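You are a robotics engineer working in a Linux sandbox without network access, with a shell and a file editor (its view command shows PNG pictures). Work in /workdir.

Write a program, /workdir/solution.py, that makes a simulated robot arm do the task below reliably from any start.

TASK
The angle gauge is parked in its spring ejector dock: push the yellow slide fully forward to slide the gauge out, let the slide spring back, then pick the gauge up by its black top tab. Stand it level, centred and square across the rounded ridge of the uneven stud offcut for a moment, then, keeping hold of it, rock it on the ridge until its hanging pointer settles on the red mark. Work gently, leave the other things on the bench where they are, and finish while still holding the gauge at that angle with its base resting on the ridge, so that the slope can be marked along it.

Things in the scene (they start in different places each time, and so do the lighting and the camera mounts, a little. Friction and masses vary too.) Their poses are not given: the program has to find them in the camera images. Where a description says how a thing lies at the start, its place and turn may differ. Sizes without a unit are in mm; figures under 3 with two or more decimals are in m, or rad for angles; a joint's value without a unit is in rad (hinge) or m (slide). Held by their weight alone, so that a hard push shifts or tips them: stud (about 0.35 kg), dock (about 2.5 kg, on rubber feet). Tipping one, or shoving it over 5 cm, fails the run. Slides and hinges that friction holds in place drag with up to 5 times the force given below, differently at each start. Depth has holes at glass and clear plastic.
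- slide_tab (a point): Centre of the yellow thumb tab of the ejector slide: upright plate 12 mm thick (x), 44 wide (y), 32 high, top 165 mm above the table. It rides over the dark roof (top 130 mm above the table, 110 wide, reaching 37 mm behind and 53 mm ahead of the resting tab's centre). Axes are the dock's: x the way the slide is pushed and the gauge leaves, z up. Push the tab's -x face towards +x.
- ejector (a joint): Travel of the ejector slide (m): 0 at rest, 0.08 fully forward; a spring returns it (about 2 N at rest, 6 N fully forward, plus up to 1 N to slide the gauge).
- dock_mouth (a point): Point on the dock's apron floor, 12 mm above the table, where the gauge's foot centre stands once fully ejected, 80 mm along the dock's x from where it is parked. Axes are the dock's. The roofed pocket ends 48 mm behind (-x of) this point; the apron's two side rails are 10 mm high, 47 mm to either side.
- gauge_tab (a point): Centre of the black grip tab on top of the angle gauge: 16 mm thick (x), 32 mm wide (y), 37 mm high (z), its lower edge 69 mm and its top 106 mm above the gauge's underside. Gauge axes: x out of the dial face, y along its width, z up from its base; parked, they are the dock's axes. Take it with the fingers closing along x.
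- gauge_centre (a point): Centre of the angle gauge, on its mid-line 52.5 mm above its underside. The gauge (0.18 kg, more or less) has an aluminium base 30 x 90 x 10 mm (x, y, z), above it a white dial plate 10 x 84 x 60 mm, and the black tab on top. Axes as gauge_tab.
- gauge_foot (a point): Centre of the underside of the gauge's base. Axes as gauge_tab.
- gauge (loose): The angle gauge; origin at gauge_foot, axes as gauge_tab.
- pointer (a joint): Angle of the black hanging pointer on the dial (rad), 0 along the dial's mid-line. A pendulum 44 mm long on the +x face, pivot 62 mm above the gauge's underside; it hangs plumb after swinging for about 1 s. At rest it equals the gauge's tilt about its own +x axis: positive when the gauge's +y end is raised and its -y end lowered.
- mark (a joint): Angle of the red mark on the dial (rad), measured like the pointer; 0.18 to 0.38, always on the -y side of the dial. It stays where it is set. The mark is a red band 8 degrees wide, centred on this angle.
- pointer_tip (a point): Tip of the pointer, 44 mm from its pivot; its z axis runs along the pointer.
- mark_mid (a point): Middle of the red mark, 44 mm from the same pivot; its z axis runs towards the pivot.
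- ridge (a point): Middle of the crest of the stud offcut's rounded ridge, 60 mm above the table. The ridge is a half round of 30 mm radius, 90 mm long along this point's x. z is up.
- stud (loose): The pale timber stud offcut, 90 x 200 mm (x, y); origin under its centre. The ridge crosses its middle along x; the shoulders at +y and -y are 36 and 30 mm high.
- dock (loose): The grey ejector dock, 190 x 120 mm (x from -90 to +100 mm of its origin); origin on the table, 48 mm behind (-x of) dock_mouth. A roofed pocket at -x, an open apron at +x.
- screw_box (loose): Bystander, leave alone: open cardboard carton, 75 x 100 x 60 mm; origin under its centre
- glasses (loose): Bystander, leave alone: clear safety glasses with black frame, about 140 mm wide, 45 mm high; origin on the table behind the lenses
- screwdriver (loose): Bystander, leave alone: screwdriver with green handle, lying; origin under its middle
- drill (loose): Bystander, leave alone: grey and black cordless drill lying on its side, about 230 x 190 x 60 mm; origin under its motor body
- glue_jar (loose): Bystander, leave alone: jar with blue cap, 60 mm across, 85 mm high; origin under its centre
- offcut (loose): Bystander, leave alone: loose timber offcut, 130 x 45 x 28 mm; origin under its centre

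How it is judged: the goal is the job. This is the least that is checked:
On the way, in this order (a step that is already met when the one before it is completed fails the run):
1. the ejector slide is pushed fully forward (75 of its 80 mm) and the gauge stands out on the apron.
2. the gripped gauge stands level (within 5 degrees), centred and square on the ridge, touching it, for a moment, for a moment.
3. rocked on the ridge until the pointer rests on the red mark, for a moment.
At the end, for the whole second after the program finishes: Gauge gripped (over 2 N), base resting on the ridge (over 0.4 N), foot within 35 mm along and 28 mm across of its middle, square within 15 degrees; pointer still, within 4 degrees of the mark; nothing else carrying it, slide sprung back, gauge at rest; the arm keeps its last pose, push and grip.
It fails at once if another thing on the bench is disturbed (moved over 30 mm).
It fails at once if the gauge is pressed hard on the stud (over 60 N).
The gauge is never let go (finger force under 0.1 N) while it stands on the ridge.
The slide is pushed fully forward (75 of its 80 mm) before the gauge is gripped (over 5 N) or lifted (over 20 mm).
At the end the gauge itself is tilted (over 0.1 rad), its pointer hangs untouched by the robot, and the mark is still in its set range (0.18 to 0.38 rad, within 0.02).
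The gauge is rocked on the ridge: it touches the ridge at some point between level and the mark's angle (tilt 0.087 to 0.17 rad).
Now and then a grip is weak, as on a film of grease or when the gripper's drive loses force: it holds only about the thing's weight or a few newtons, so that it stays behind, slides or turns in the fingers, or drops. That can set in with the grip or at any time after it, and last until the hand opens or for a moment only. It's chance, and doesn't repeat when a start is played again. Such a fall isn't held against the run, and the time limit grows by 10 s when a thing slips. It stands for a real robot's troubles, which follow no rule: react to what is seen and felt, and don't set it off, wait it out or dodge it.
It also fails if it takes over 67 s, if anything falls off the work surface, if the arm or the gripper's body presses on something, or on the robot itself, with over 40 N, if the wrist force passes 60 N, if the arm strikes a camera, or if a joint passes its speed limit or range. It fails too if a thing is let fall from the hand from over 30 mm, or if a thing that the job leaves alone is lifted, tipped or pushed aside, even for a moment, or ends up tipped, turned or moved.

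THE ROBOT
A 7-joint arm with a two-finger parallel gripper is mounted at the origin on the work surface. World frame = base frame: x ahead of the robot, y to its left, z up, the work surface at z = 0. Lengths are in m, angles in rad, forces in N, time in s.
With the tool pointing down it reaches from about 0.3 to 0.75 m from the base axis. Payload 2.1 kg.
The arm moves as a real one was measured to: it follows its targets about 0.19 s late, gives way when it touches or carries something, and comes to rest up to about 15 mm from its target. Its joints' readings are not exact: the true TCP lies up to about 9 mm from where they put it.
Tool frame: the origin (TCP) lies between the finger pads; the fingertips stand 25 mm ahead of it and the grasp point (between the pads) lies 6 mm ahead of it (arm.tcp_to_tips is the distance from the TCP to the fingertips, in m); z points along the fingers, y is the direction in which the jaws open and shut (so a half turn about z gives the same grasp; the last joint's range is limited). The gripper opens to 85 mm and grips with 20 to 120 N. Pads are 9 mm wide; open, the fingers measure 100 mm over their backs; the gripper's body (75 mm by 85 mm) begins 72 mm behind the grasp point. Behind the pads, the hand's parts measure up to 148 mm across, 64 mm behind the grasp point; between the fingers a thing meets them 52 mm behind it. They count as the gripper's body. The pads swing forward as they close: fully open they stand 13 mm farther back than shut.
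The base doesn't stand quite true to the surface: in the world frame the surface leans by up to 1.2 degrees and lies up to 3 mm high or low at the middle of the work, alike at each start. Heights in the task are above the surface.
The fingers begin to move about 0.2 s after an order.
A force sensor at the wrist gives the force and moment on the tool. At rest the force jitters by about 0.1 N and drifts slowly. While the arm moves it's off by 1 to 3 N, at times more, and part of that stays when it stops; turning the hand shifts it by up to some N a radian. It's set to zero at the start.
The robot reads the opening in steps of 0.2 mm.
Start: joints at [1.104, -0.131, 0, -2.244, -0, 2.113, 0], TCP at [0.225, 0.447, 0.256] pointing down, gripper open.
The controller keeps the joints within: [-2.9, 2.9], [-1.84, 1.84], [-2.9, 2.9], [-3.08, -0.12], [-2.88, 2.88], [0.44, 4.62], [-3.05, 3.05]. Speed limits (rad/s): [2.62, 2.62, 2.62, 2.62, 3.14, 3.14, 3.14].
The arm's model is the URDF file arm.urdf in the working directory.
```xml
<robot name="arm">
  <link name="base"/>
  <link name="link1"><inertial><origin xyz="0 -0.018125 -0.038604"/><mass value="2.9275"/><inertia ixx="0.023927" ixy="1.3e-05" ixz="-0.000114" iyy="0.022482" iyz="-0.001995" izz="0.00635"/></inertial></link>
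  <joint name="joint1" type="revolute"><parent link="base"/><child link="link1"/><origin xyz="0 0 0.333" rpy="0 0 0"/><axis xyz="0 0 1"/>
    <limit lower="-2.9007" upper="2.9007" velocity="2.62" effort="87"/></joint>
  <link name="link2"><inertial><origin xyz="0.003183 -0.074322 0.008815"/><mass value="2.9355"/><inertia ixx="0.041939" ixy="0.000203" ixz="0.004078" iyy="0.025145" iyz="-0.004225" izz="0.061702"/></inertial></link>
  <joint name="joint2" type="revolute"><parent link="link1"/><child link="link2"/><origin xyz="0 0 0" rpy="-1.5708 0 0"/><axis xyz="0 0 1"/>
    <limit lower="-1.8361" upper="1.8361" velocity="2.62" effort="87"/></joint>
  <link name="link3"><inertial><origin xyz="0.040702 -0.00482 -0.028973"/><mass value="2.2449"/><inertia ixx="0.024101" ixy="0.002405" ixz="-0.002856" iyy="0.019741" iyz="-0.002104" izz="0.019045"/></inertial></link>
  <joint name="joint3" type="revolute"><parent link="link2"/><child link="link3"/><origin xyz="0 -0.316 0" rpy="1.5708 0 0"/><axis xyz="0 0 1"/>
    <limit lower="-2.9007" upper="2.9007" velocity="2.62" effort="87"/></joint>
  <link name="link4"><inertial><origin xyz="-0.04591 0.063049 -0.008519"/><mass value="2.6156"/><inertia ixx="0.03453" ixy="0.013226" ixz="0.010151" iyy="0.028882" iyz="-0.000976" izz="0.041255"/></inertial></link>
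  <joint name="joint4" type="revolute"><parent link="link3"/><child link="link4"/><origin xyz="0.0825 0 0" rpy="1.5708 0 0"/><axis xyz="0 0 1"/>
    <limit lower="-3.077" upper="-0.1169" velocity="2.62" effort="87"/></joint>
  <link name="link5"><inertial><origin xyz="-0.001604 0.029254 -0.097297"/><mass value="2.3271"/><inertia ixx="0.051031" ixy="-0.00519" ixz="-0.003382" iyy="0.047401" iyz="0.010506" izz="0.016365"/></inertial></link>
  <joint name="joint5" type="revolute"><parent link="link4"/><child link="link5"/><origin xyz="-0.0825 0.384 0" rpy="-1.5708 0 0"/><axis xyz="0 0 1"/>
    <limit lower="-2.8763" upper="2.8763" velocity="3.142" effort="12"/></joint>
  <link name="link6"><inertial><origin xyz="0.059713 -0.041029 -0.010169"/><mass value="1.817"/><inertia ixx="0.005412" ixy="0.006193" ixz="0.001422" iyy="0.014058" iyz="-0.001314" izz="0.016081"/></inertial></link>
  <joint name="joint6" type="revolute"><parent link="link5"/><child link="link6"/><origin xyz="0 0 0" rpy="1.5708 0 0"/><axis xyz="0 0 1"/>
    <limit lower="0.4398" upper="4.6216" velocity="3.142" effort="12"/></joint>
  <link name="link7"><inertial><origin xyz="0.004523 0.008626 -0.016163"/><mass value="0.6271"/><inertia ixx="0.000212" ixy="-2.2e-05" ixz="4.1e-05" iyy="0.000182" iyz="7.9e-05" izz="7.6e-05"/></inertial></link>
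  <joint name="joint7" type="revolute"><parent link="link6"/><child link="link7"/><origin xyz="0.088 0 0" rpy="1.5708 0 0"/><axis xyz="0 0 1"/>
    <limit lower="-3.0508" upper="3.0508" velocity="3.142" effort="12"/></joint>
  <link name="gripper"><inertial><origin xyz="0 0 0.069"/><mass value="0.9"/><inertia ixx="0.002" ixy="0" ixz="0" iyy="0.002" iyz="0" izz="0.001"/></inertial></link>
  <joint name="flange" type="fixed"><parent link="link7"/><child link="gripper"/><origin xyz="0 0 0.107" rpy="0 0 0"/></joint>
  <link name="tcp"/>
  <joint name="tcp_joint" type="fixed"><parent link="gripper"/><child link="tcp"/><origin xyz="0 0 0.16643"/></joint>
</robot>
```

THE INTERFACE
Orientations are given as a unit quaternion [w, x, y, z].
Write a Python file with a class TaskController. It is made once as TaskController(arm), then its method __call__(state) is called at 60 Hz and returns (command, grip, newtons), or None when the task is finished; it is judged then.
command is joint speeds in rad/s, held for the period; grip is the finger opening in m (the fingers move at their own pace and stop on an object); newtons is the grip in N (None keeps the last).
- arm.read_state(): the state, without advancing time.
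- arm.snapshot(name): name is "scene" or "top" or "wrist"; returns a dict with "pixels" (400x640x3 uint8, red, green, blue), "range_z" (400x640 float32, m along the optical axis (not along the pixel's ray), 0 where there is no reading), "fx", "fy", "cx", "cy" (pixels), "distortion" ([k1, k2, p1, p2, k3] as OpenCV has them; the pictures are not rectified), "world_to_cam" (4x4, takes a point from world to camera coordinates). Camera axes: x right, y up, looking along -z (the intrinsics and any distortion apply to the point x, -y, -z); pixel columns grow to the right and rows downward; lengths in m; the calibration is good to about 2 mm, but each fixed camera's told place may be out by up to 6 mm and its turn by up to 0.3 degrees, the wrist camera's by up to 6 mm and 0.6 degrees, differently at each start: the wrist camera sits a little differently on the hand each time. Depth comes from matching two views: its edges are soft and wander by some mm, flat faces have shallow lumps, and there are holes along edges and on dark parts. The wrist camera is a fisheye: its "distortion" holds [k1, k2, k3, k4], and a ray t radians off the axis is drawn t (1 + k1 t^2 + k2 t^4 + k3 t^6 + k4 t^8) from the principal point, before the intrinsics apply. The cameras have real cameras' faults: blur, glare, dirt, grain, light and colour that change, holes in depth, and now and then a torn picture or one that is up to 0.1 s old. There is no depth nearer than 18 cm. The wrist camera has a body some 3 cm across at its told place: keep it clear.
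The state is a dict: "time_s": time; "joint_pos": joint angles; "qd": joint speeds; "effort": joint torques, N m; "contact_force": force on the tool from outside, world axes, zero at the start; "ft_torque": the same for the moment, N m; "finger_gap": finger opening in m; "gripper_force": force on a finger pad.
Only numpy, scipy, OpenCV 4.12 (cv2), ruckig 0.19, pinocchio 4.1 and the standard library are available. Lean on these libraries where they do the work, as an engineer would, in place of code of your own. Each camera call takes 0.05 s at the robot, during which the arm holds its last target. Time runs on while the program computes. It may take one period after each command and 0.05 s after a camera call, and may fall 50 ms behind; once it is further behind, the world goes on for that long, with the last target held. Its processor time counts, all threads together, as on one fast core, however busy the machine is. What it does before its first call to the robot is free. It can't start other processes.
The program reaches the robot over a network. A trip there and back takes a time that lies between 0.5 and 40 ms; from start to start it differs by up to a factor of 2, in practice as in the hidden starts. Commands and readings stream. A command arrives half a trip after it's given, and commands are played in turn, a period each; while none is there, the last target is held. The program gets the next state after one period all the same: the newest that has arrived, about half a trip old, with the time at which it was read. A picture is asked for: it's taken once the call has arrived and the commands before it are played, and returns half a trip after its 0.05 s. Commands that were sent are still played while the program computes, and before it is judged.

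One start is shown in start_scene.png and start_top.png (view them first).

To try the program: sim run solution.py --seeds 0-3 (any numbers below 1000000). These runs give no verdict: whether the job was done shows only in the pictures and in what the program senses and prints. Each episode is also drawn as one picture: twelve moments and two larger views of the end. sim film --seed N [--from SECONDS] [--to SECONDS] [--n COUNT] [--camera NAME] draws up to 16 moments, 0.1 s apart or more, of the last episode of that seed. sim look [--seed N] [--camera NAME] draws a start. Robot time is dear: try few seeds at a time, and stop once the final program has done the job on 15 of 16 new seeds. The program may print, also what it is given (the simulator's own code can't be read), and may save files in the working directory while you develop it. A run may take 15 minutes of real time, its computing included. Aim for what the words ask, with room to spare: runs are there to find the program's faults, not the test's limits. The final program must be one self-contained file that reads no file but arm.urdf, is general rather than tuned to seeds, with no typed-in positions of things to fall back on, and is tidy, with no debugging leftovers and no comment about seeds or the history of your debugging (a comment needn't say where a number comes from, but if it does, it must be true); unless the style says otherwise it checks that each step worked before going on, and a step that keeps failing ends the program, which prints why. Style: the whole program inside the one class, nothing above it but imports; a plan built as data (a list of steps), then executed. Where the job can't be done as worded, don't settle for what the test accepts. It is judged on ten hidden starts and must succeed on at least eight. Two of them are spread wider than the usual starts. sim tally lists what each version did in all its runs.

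View /workdir/start_scene.png

View /workdir/start_top.png

```bash
cd /workdir; ls -la; sim --help; sim run --help; sim film --help; sim look --help; nproc; python -V
```

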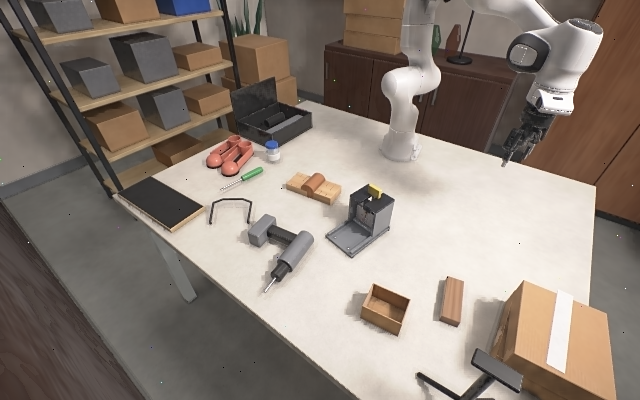

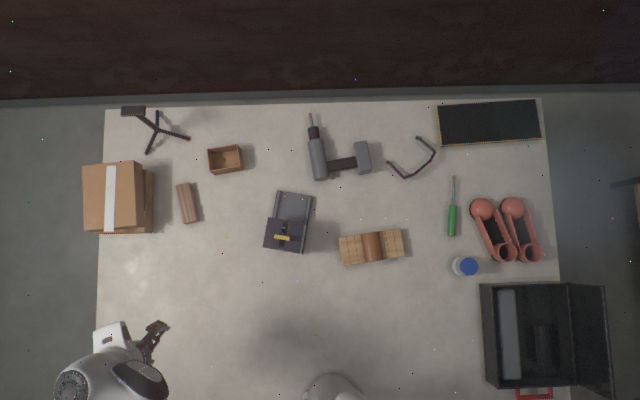

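```text
total 620
drwxr-xr-x  3 agent agent   4096 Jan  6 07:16 .
drwxr-xr-x 23 root  root    4096 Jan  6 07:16 ..
-rw-r--r--  1 agent agent   3549 Jan  1  1970 arm.urdf
drwxr-xr-x  2 agent agent   4096 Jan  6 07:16 pics
-rw-r--r--  1 agent agent 305599 Jan  1  1970 start_scene.png
-rw-r--r--  1 agent agent 307201 Jan  1  1970 start_top.png
usage: sim [-h] {run,look,film,tally} ...

positional arguments:
  {run,look,film,tally}

options:
  -h, --help            show this help message and exit
usage: sim run [-h] [--seeds SEEDS] [--film] program

positional arguments:
  program

options:
  -h, --help     show this help message and exit
  --seeds SEEDS
  --film
usage: sim film [-h] [--seed SEED] [--from START] [--to STOP] [--n N]
                [--camera CAMERA]

options:
  -h, --help       show this help message and exit
  --seed SEED
  --from START
  --to STOP
  --n N
  --camera CAMERA
usage: sim look [-h] [--seed SEED] [--camera CAMERA]

options:
  -h, --help       show this help message and exit
  --seed SEED
  --camera CAMERA
4
Python 3.13.15
```

```bash
cd /workdir; sim look --seed 1 --camera wrist; for s in 1 2 3 4 5 6; do sim look --seed $s --camera top; done; ls pics; sim tally; python -c "import matplotlib; print('mpl')"; pip list 2>/dev/null
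```

```text
picture: /workdir/pics/look_1.png
picture: /workdir/pics/look_2.png
picture: /workdir/pics/look_3.png
picture: /workdir/pics/look_4.png
picture: /workdir/pics/look_5.png
picture: /workdir/pics/look_6.png
picture: /workdir/pics/look_7.png
look_1.png
look_2.png
look_3.png
look_4.png
look_5.png
look_6.png
look_7.png
no runs yet
Traceback (most recent call last):
  File "<string>", line 1, in <module>
    import matplotlib; print('mpl')
    ^^^^^^^^^^^^^^^^^
ModuleNotFoundError: No module named 'matplotlib'
```

```bash
cd /workdir; python -c "
import cv2,numpy as np
im=[cv2.imread(f'pics/look_{i}.png') for i in range(2,8)]
print(im[0].shape)
cv2.imwrite('m.png',np.vstack([np.hstack(im[i:i+2]) for i in (0,2,4)]))"
```

View /workdir/m.png

View /workdir/pics/look_1.png

```text
(400, 640, 3)
```

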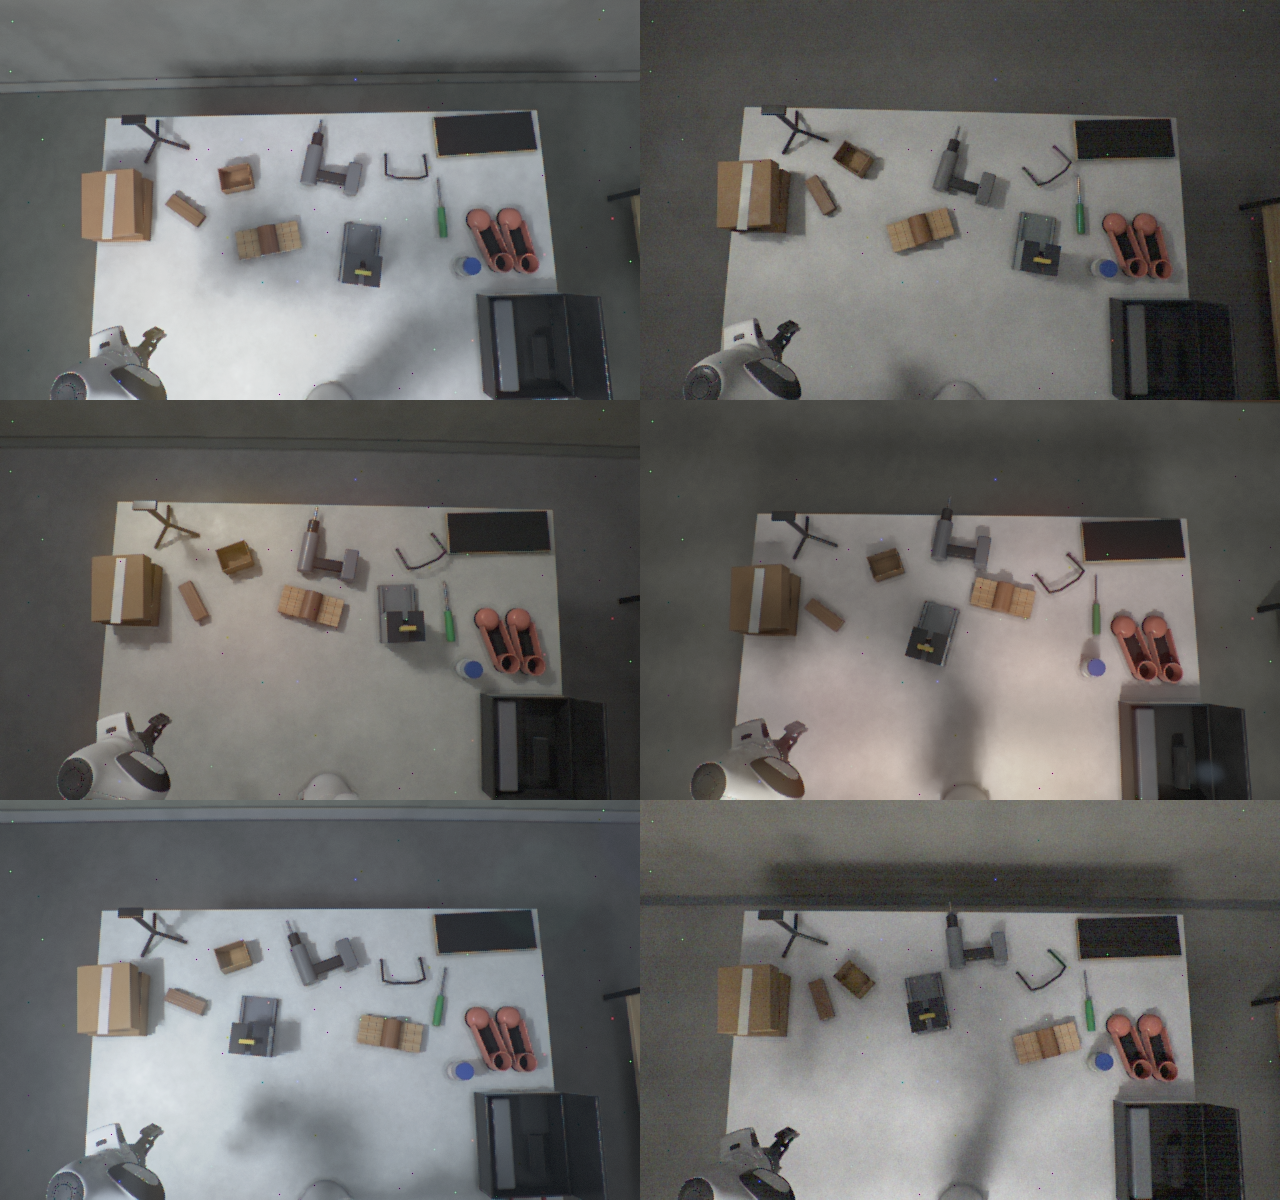

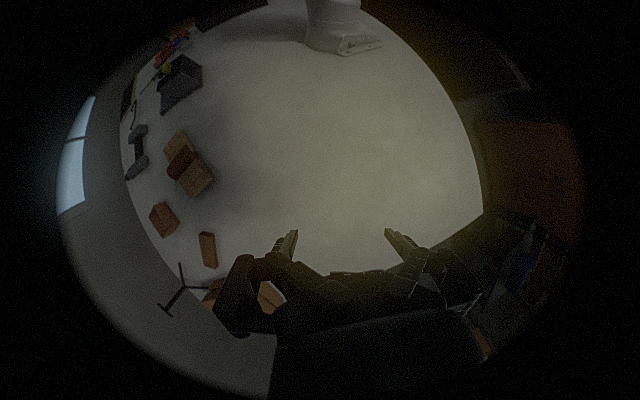

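```bash
cd /workdir; mkdir -p d; cat > probe.py <<'E'
import numpy as np, pickle, time, os
class TaskController:
    def __init__(s, arm):
        s.arm=arm
        print([a for a in dir(arm) if not a.startswith('_')], arm.tcp_to_tips)
        st=arm.read_state(); print(st)
        d={n:[arm.snapshot(n) for _ in range(3)] for n in ('top','scene','wrist')}
        d['st']=st
        for n in ('top','scene','wrist'):
            print(n,{k:v for k,v in d[n][0].items() if k not in('pixels','range_z')})
        print(arm.read_state()['time_s'])
        pickle.dump(d,open(f'd/p_{time.time_ns()}_{os.getpid()}.pkl','wb'))
    def __call__(s,state): return None
E
sim run probe.py --seeds 1-2; ls d
```

```text
seed 1: ran (1.92 s)
  peaks (forces smoothed over 0.04 s; joint_speed as a share of its limit): {'wrist_N': 0.05, 'joint_speed': 0.0}
  printed:
    ['MotionError', 'read_state', 'snapshot', 'tcp_to_tips'] 0.025
    {'time_s': 0.0, 'joint_pos': array([ 1.10400060e+00, -1.27897805e-01,  5.92572309e-07, -2.24402724e+00,
            7.12937172e-07,  2.11272539e+00, -1.14657483e-06]), 'qd': array([-6.99033272e-04, -2.17671234e-06,  5.77347820e-04,  7.45832794e-04,
            3.74396202e-04,  7.33839607e-04,  3.56319908e-04]), 'effort': array([ 2.24145118e-01, -2.63506377e+01,  1.55371726e-01,  2.35785728e+01,
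            7.02176919e-01,  2.50691485e+00,  6.57837777e-03]), 'contact_force': array([0., 0., 0.]), 'ft_torque': array([ 0.00222111, -0.0050818 ,  0.0015035 ]), 'gripper_force': 0.0, 'finger_gap': 0.08547}
    top {'fx': 385.92777777777775, 'fy': 385.7611111111111, 'cx': 319.6722222222222, 'cy': 204.13333333333333, 'distortion': array([-7.390e-03, -5.318e-02, -5.800e-04,  2.000e-05,  3.621e-02]), 'world_to_cam': array([[-0.01994818, -0.99967082,  0.01613476,  0.03565098],
           [ 0.98721951, -0.01714245,  0.15844171, -0.61814976],
           [-0.15811297,  0.01908917,  0.98723649, -1.18044379],
           [ 0.        ,  0.        ,  0.        ,  1.        ]])}
    scene {'fx': 290.55555555555554, 'fy': 290.55555555555554, 'cx': 319.77777777777777, 'cy': 199.77777777777777, 'distortion': array([0., 0., 0., 0., 0.]), 'world_to_cam': array([[-0.55043689,  0.83481231, -0.0103752 ,  0.30199977],
           [-0.56594374, -0.36396349,  0.73975554,  0.27920291],
           [ 0.61378084,  0.41306052,  0.67279573, -1.34190411],
           [ 0.        ,  0.        ,  0.        ,  1.        ]])}
    wrist {'fx': 180.91111111111113, 'fy': 161.01111111111112, 'cx': 321.43888888888887, 'cy': 202.54444444444445, 'distortion': array([-0.01477, -0.03108,  0.00975, -0.00104]), 'world_to_cam': array([[-8.93262583e-01,  4.49534991e-01,  4.99826816e-04,
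             2.34092879e-02],
           [-4.34560811e-01, -8.63222013e-01, -2.56913717e-01,
             5.14597967e-01],
           [-1.15060244e-01, -2.29708616e-01,  9.66434215e-01,
            -2.77295845e-01],
           [ 0.00000000e+00,  0.00000000e+00,  0.00000000e+00,
             1.00000000e+00]])}
    0.6083
seed 2: ran (1.84 s)
  peaks (forces smoothed over 0.04 s; joint_speed as a share of its limit): {'wrist_N': 0.05, 'joint_speed': 0.0}
  printed:
    ['MotionError', 'read_state', 'snapshot', 'tcp_to_tips'] 0.025
    {'time_s': 0.0, 'joint_pos': array([ 1.10400436e+00, -1.27897710e-01,  2.38842880e-06, -2.24402472e+00,
           -2.32495415e-06,  2.11272763e+00,  7.14286772e-07]), 'qd': array([ 0.0003923 ,  0.0002926 ,  0.00022241, -0.00043194,  0.00028319,
            0.00035686,  0.00012794]), 'effort': array([ 2.22518039e-01, -2.63604353e+01,  1.39418369e-01,  2.35657500e+01,
            6.95592820e-01,  2.50353967e+00, -4.80027186e-03]), 'contact_force': array([0., 0., 0.]), 'ft_torque': array([ 0.00055938,  0.00291832, -0.00158943]), 'gripper_force': 0.0, 'finger_gap': 0.08547}
    top {'fx': 385.92777777777775, 'fy': 385.7611111111111, 'cx': 319.6722222222222, 'cy': 204.13333333333333, 'distortion': array([-7.390e-03, -5.318e-02, -5.800e-04,  2.000e-05,  3.621e-02]), 'world_to_cam': array([[ 0.01444218, -0.99878138,  0.04719304, -0.00156432],
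           [ 0.98802864,  0.02150491,  0.15276436, -0.62557966],
           [-0.15359308,  0.04442183,  0.98713518, -1.18735031],
           [ 0.        ,  0.        ,  0.        ,  1.        ]])}
    scene {'fx': 290.55555555555554, 'fy': 290.55555555555554, 'cx': 319.77777777777777, 'cy': 199.77777777777777, 'distortion': array([0., 0., 0., 0., 0.]), 'world_to_cam': array([[-0.58122368,  0.81302422, -0.03421475,  0.35040589],
           [-0.55953328, -0.36876904,  0.74224787,  0.27410938],
           [ 0.59084816,  0.45055633,  0.66925141, -1.36642091],
           [ 0.        ,  0.        ,  0.        ,  1.        ]])}
    wrist {'fx': 180.91111111111113, 'fy': 161.01111111111112, 'cx': 321.43888888888887, 'cy': 202.54444444444445, 'distortion': array([-0.01477, -0.03108,  0.00975, -0.00104]), 'world_to_cam': array([[-8.93262632e-01,  4.49534894e-01,  4.99744655e-04,
             2.34208575e-02],
           [-4.34560692e-01, -8.63222056e-01, -2.56913776e-01,
             5.14598470e-01],
           [-1.15060316e-01, -2.29708645e-01,  9.66434200e-01,
            -2.77292503e-01],
           [ 0.00000000e+00,  0.00000000e+00,  0.00000000e+00,
             1.00000000e+00]])}
    0.5417
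2 run
p_1799219813746122893_1327.pkl
p_1799219814696435976_1328.pkl
```

```bash
cd /workdir; cat > u.py <<'E'
import numpy as np, cv2, pickle, glob, pinocchio as pin
np.set_printoptions(precision=4,suppress=True,linewidth=160)
M=pin.buildModelFromUrdf('arm.urdf');D=M.createData();F=M.getFrameId('tcp')
def fk(q):
    pin.framesForwardKinematics(M,D,np.array(q));return D.oMf[F].homogeneous.copy()
def rays(s):
    v,u=np.mgrid[:400,:640]
    K=np.array([[s['fx'],0,s['cx']],[0,s['fy'],s['cy']],[0,0,1]])
    if len(s['distortion'])==4:
        x=(u-s['cx'])/s['fx'];y=(v-s['cy'])/s['fy'];r=np.hypot(x,y)+1e-9
        t=np.linspace(0,1.75,500);k=s['distortion'];td=t*(1+k[0]*t**2+k[1]*t**4+k[2]*t**6+k[3]*t**8)
        th=np.minimum(np.interp(r,td,t),1.5);x=x/r*np.tan(th);y=y/r*np.tan(th)
    else:
        p=cv2.undistortPoints(np.stack([u,v],-1).reshape(-1,1,2).astype(np.float32),K,s['distortion']).reshape(400,640,2);x,y=p[...,0],p[...,1]
    return np.stack([x,-y,-np.ones_like(x)],-1)
def cloud(s):
    T=np.linalg.inv(s['world_to_cam'])
    return (rays(s)*s['range_z'][...,None])@T[:3,:3].T+T[:3,3]
def zimg(s,lo=-.02,hi=.18):
    P=cloud(s);im=cv2.applyColorMap(np.clip((P[...,2]-lo)/(hi-lo)*255,0,255).astype(np.uint8),cv2.COLORMAP_TURBO);im[s['range_z']==0]=0;return im
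def bgr(s):return s['pixels'][...,::-1].copy()
E
python -c "
from u import *
d=pickle.load(open(sorted(glob.glob('d/p_*'))[0],'rb'))
T=fk(d['st']['joint_pos']);print(T)
print(np.linalg.inv(T)@np.linalg.inv(d['wrist'][0]['world_to_cam']))
for n in('top','scene'):print(np.linalg.inv(d[n][0]['world_to_cam'])[:3,3])
cv2.imwrite('m.png',np.vstack([np.hstack([bgr(d[n][0]),zimg(d[n][0])]) for n in('top','scene','wrist')]))
s=d['top'][0]
cv2.imwrite('m2.png',cv2.resize(np.vstack([bgr(s)[190:300,220:400],zimg(s)[190:300,220:400]]),None,fx=6,fy=6,interpolation=0))
"
```

View /workdir/m.png

View /workdir/m2.png

```text
[[ 0.45    0.893  -0.0015  0.2249]
 [ 0.893  -0.45   -0.003   0.4462]
 [-0.0034 -0.     -1.      0.2546]
 [ 0.      0.      0.      1.    ]]
[[-0.0005 -0.9656 -0.2602 -0.0741]
 [-1.      0.0004  0.0006  0.0234]
 [-0.0005  0.2602 -0.9656 -0.1454]
 [ 0.      0.      0.      1.    ]]
[0.4357 0.0646 1.2677]
[1.1644 0.4318 0.723 ]
```

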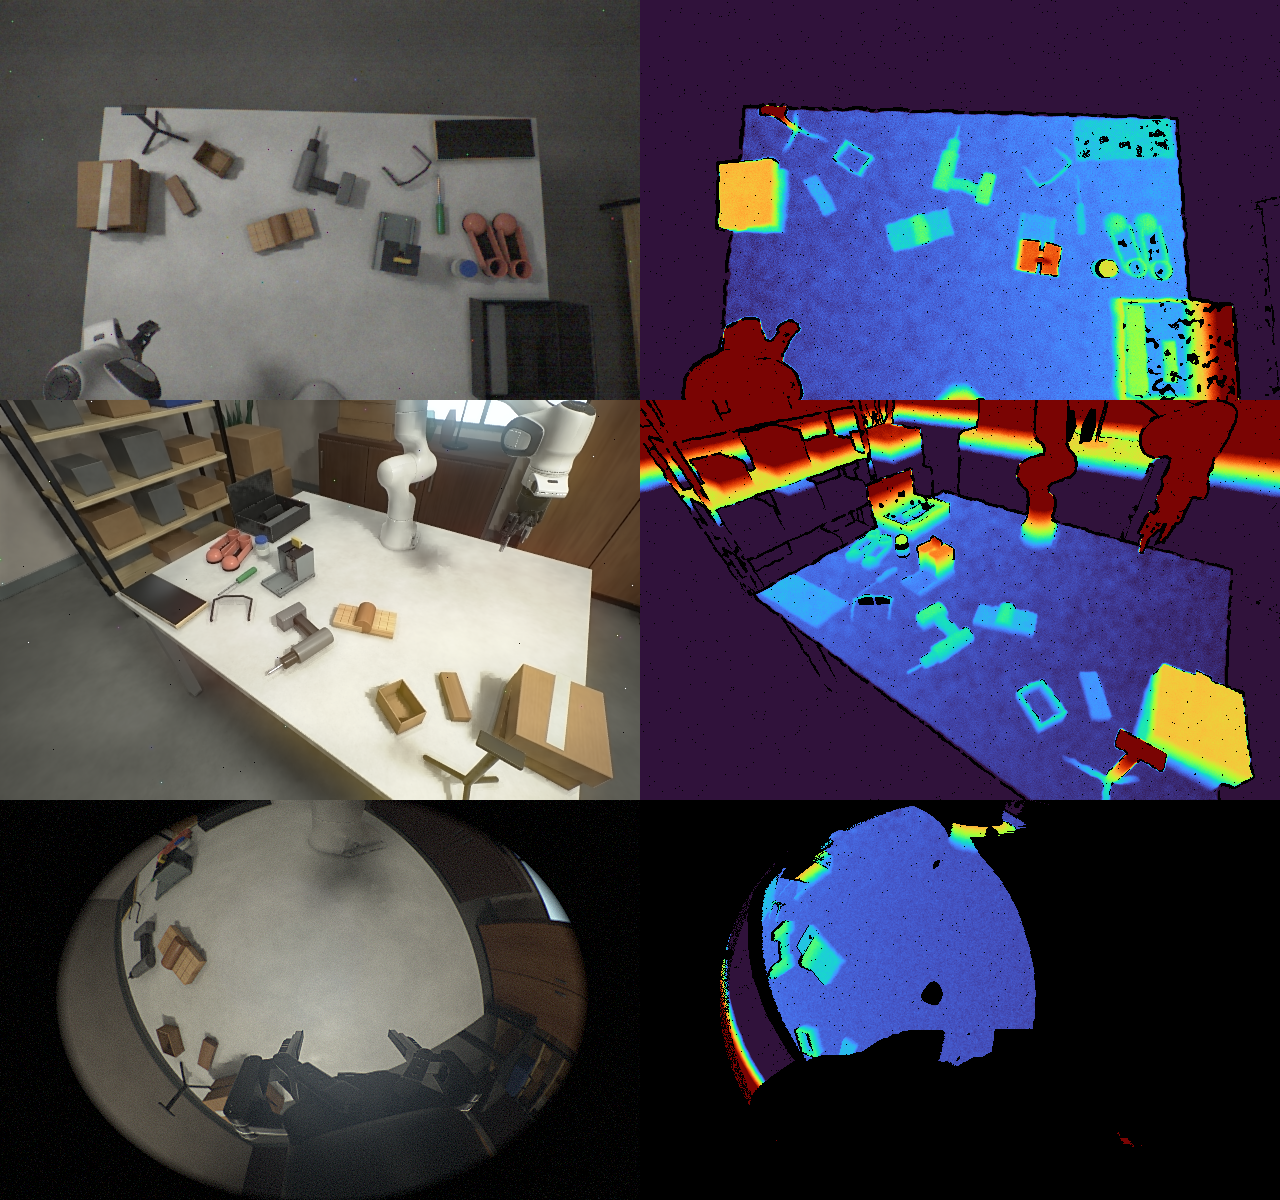

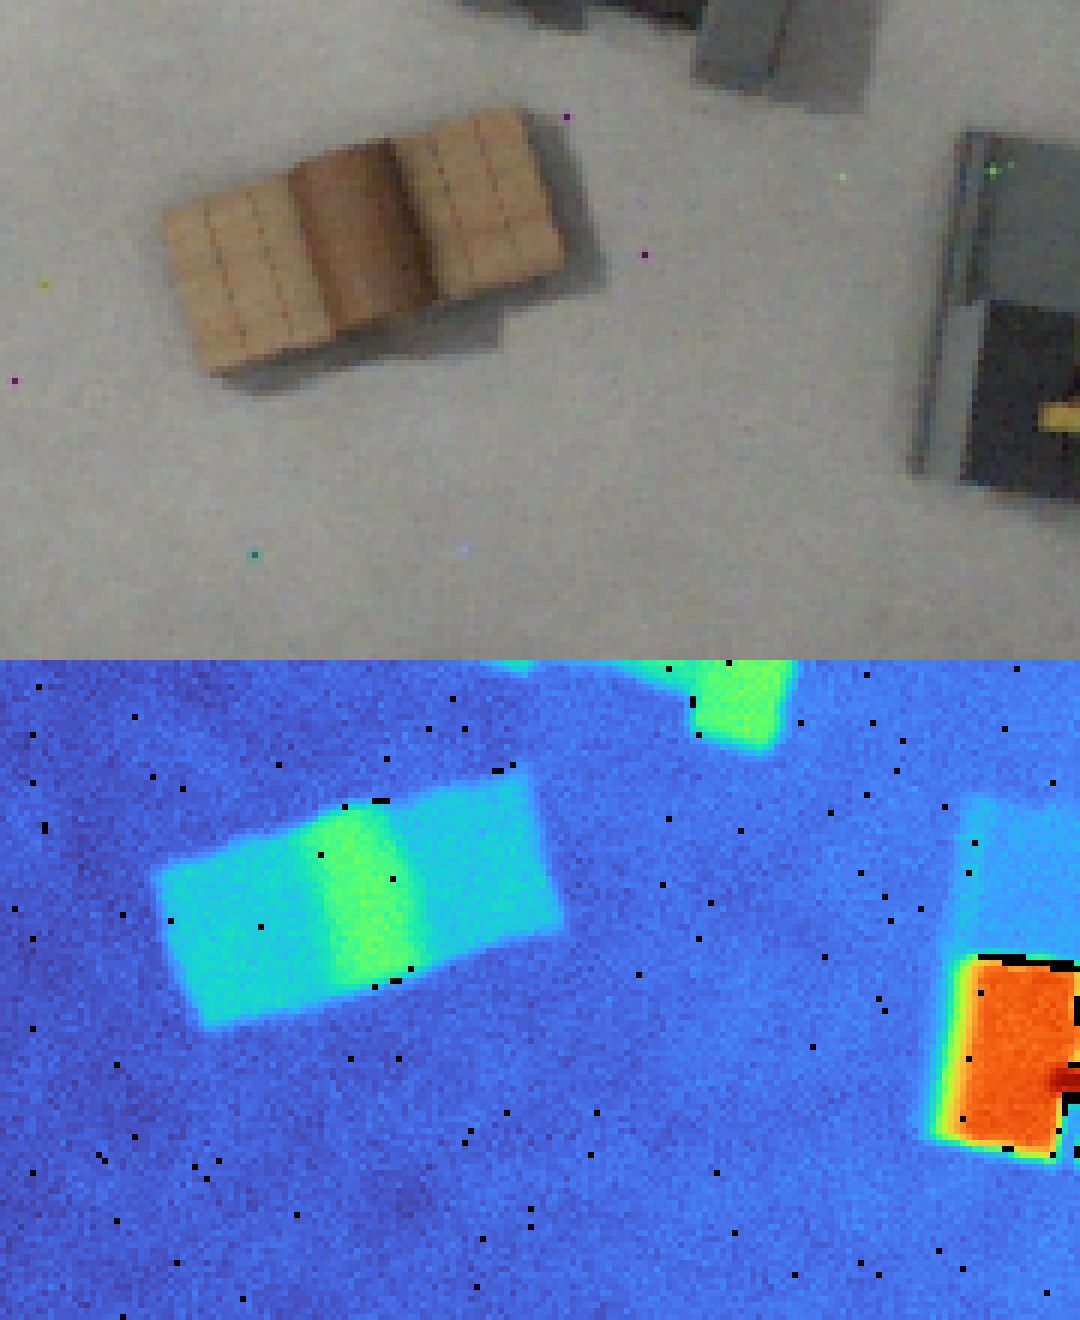

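```bash
cd /workdir; python -c "
from u import *
ds=[pickle.load(open(f,'rb')) for f in sorted(glob.glob('d/p_*'))]
def av(l): return np.mean([bgr(s) for s in l],0)
def z(a,k): return cv2.resize(np.clip(255*(a/a.max())**.7,0,255).astype(np.uint8),None,fx=k,fy=k,interpolation=cv2.INTER_CUBIC)
a=np.vstack([z(av(d['wrist'])[200:320,230:470],5) for d in ds])
cv2.imwrite('m.png',a)
d=ds[0]
cv2.imwrite('m2.png',np.vstack([np.hstack([z(av(d['scene'])[70:170,480:560],8),z(av(d['scene'])[115:215,250:330],8)]),np.hstack([z(av(d['top'])[205:285,360:440],8),z(zimg(d['top'][0])[205:285,360:440],8)])]))
"
```

View /workdir/m.png

View /workdir/m2.png

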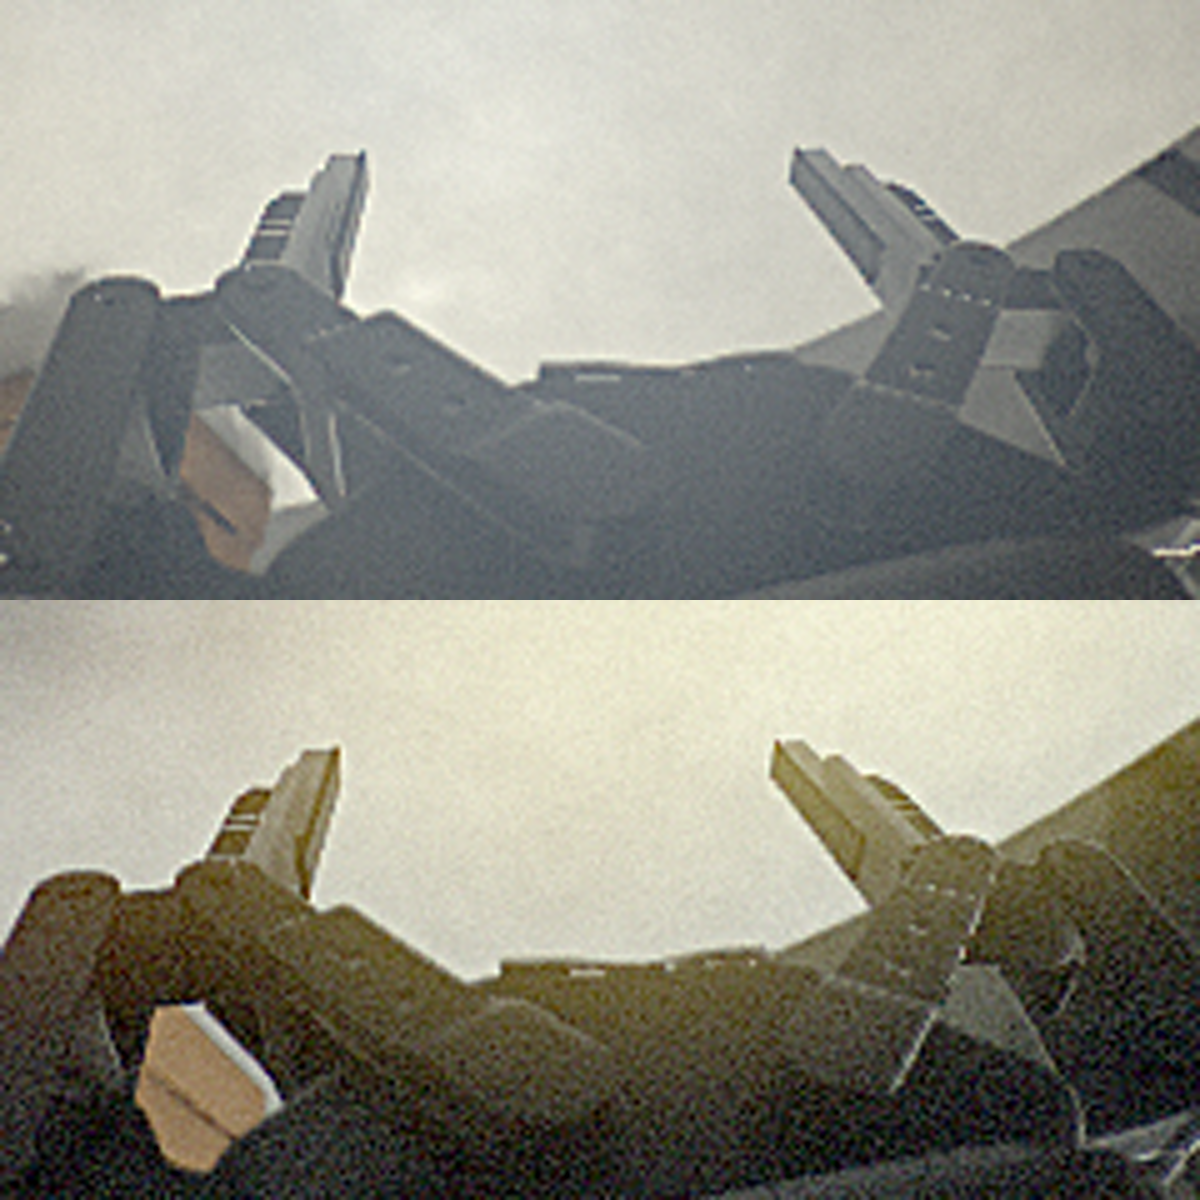

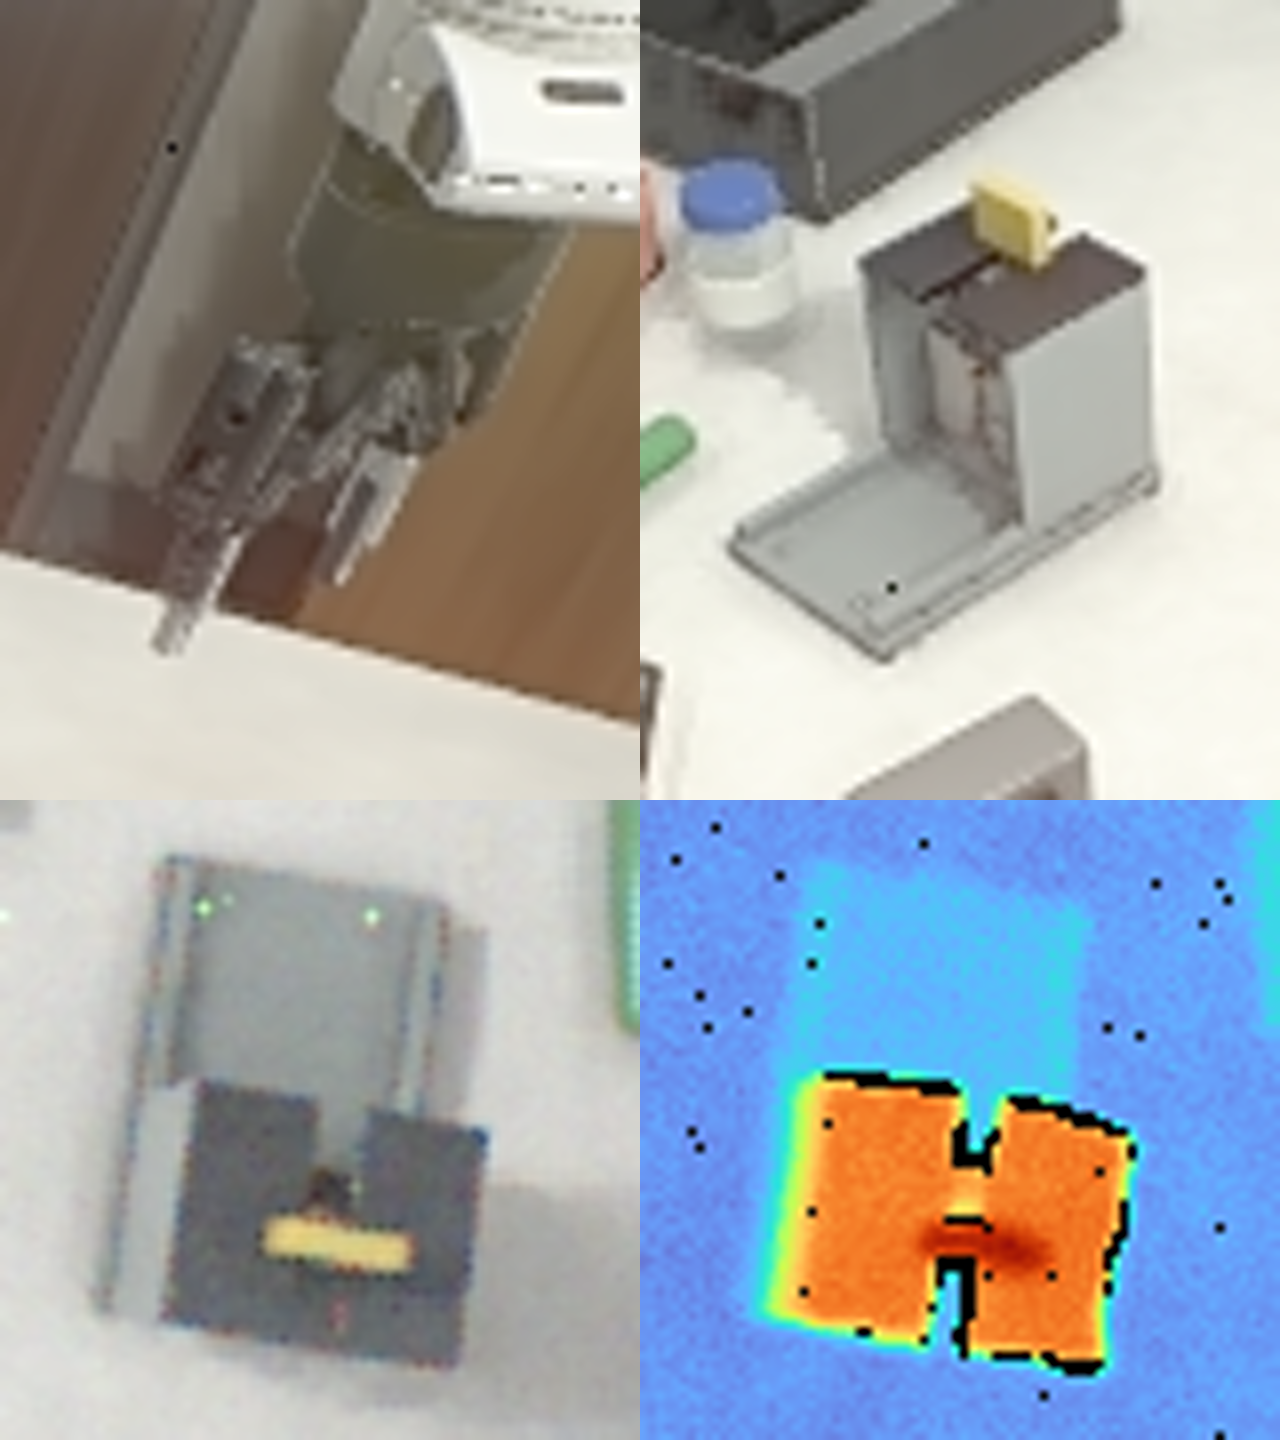

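```bash
cd /workdir; cat > loc.py <<'E'
from u import *
from scipy.optimize import least_squares
from scipy.special import expit
import time
def box(x,y,x0,x1,hy,s): return expit((x-x0)/s)*expit((x1-x)/s)*expit((hy-np.abs(y))/s)
def dock_h(x,y,s):
    return .012*box(x,y,-.09,.1,.06,s)+.118*box(x,y,-.09,0,.055,s)
def stud_h(x,y,s):
    return box(x,y,-.045,.045,.1,s)*np.maximum(.033,.03+np.sqrt(np.maximum(.03**2-y*y,0)))
def table(P):
    m=(P[:,0]>.2)&(P[:,0]<.8)&(abs(P[:,1])<.5)&(abs(P[:,2])<.04);Q=P[m][::7]
    A=np.c_[Q[:,:2],np.ones(len(Q))];k=np.ones(len(Q),bool)
    for t in(.015,.008,.005,.004,.004):
        c=np.linalg.lstsq(A[k],Q[k,2],rcond=None)[0];k=abs(A@c-Q[:,2])<t
    return c
def locate(s):
    P=cloud(s);ok=s['range_z']>0;c=table(P[ok]);H=P[...,2]-P[...,0]*c[0]-P[...,1]*c[1]-c[2]
    r=np.hypot(P[...,0],P[...,1]);ok&=(r>.22)&(r<.85)&(P[...,0]>.1)
    out={'plane':c}
    for name,model,lo,hi,cx,area in(('dock',dock_h,.115,.175,-.045,.0099),('stud',stud_h,.045,.072,0,.0045)):
        m=cv2.morphologyEx((ok&(H>lo)&(H<hi)).astype(np.uint8),cv2.MORPH_CLOSE,np.ones((3,3),np.uint8))
        m=cv2.morphologyEx(m,cv2.MORPH_OPEN,np.ones((3,3),np.uint8))
        n,lab=cv2.connectedComponents(m);res=[]
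        for i in range(1,n):
            k=(lab==i)&ok;a=(s['range_z'][k]**2).sum()/s['fx']/s['fy']
            if not .4*area<a<2*area:continue
            ctr=P[k][:,:2].mean(0);near=ok&(np.hypot(P[...,0]-ctr[0],P[...,1]-ctr[1])<.16)
            xy,h=P[near][:,:2],H[near]
            def f(p):
                d=xy-p[:2];C,S=np.cos(p[2]),np.sin(p[2]);x=d[:,0]*C+d[:,1]*S;y=-d[:,0]*S+d[:,1]*C
                return model(x,y,.002)-h
            cost=lambda p:np.minimum(abs(f(p)),.012).sum()
            g=min(([*(ctr-cx*np.array([np.cos(a),np.sin(a)])),a] for a in np.arange(-np.pi,np.pi,.15)),key=cost)
            p=least_squares(f,g,loss='soft_l1',f_scale=.004,x_scale=[.01,.01,.1],max_nfev=15).x
            res.append((np.minimum(abs(h),.012).sum()-cost(p),p))
        out[name]=max(res,key=lambda r:r[0])[1];out[name+'_all']=res
    return out
if __name__=='__main__':
  for f in sorted(glob.glob('d/p_*')):
    d=pickle.load(open(f,'rb'))
    for s in d['top']+d['scene'][:1]:
        t=time.time()
        try:o=locate(s);print(o['plane'],o['dock'],o['stud'],[[round(r[0],1) for r in o[k]] for k in('dock_all','stud_all')],time.time()-t)
        except Exception as e:print(e)
E
python loc.py
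```

```text
[ 0.0041 -0.0199  0.0036] [ 0.5033 -0.234  -0.1591] [ 0.5437  0.1362 -2.8323] [[np.float64(14.1), np.float64(0.9)], [np.float64(0.3), np.float64(15.7), np.float64(0.3)]] 0.2300269603729248
[ 0.0049 -0.0195  0.0032] [ 0.504  -0.2328 -0.1517] [0.544  0.1365 0.3113] [[np.float64(2.5), np.float64(14.4), np.float64(1.6)], [np.float64(0.5), np.float64(16.2), np.float64(-0.4), np.float64(0.8)]] 0.271284818649292
[ 0.005  -0.0194  0.003 ] [ 0.503  -0.2344 -0.1672] [0.5437 0.1362 0.3278] [[np.float64(14.4), np.float64(1.5)], [np.float64(0.0), np.float64(16.2), np.float64(-0.2), np.float64(0.9)]] 0.25031375885009766
[ 0.0007 -0.0148 -0.0032] [ 0.4895 -0.2304 -0.1495] [0.5352 0.1383 0.3139] [[np.float64(1.0), np.float64(6.5)], [np.float64(0.5), np.float64(10.5)]] 0.11597204208374023
[-0.0004 -0.0145  0.0003] [ 0.4566 -0.1023 -0.1683] [0.5114 0.192  0.1841] [[np.float64(1.9), np.float64(15.4), np.float64(3.9)], [np.float64(-0.5), np.float64(16.3), np.float64(0.1), np.float64(1.7)]] 0.2864856719970703
[-0.0007 -0.0153  0.0005] [ 0.4557 -0.1018 -0.1661] [0.5117 0.1924 0.1854] [[np.float64(2.0), np.float64(15.4), np.float64(1.0)], [np.float64(-0.5), np.float64(15.9), np.float64(-0.4), np.float64(0.9)]] 0.27750372886657715
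[ 0.0001 -0.0149 -0.    ] [ 0.4555 -0.1033 -0.1844] [0.5115 0.1923 0.1812] [[np.float64(2.1), np.float64(15.1), np.float64(2.3)], [np.float64(-0.3), np.float64(16.2), np.float64(0.7), np.float64(1.9)]] 0.26793336868286133
[ 0.002  -0.0169 -0.0016] [ 0.4604 -0.1081 -0.1483] [0.5172 0.1829 0.162 ] [[np.float64(0.7), np.float64(7.9)], [np.float64(0.9), np.float64(0.9), np.float64(11.1)]] 0.13259458541870117
```

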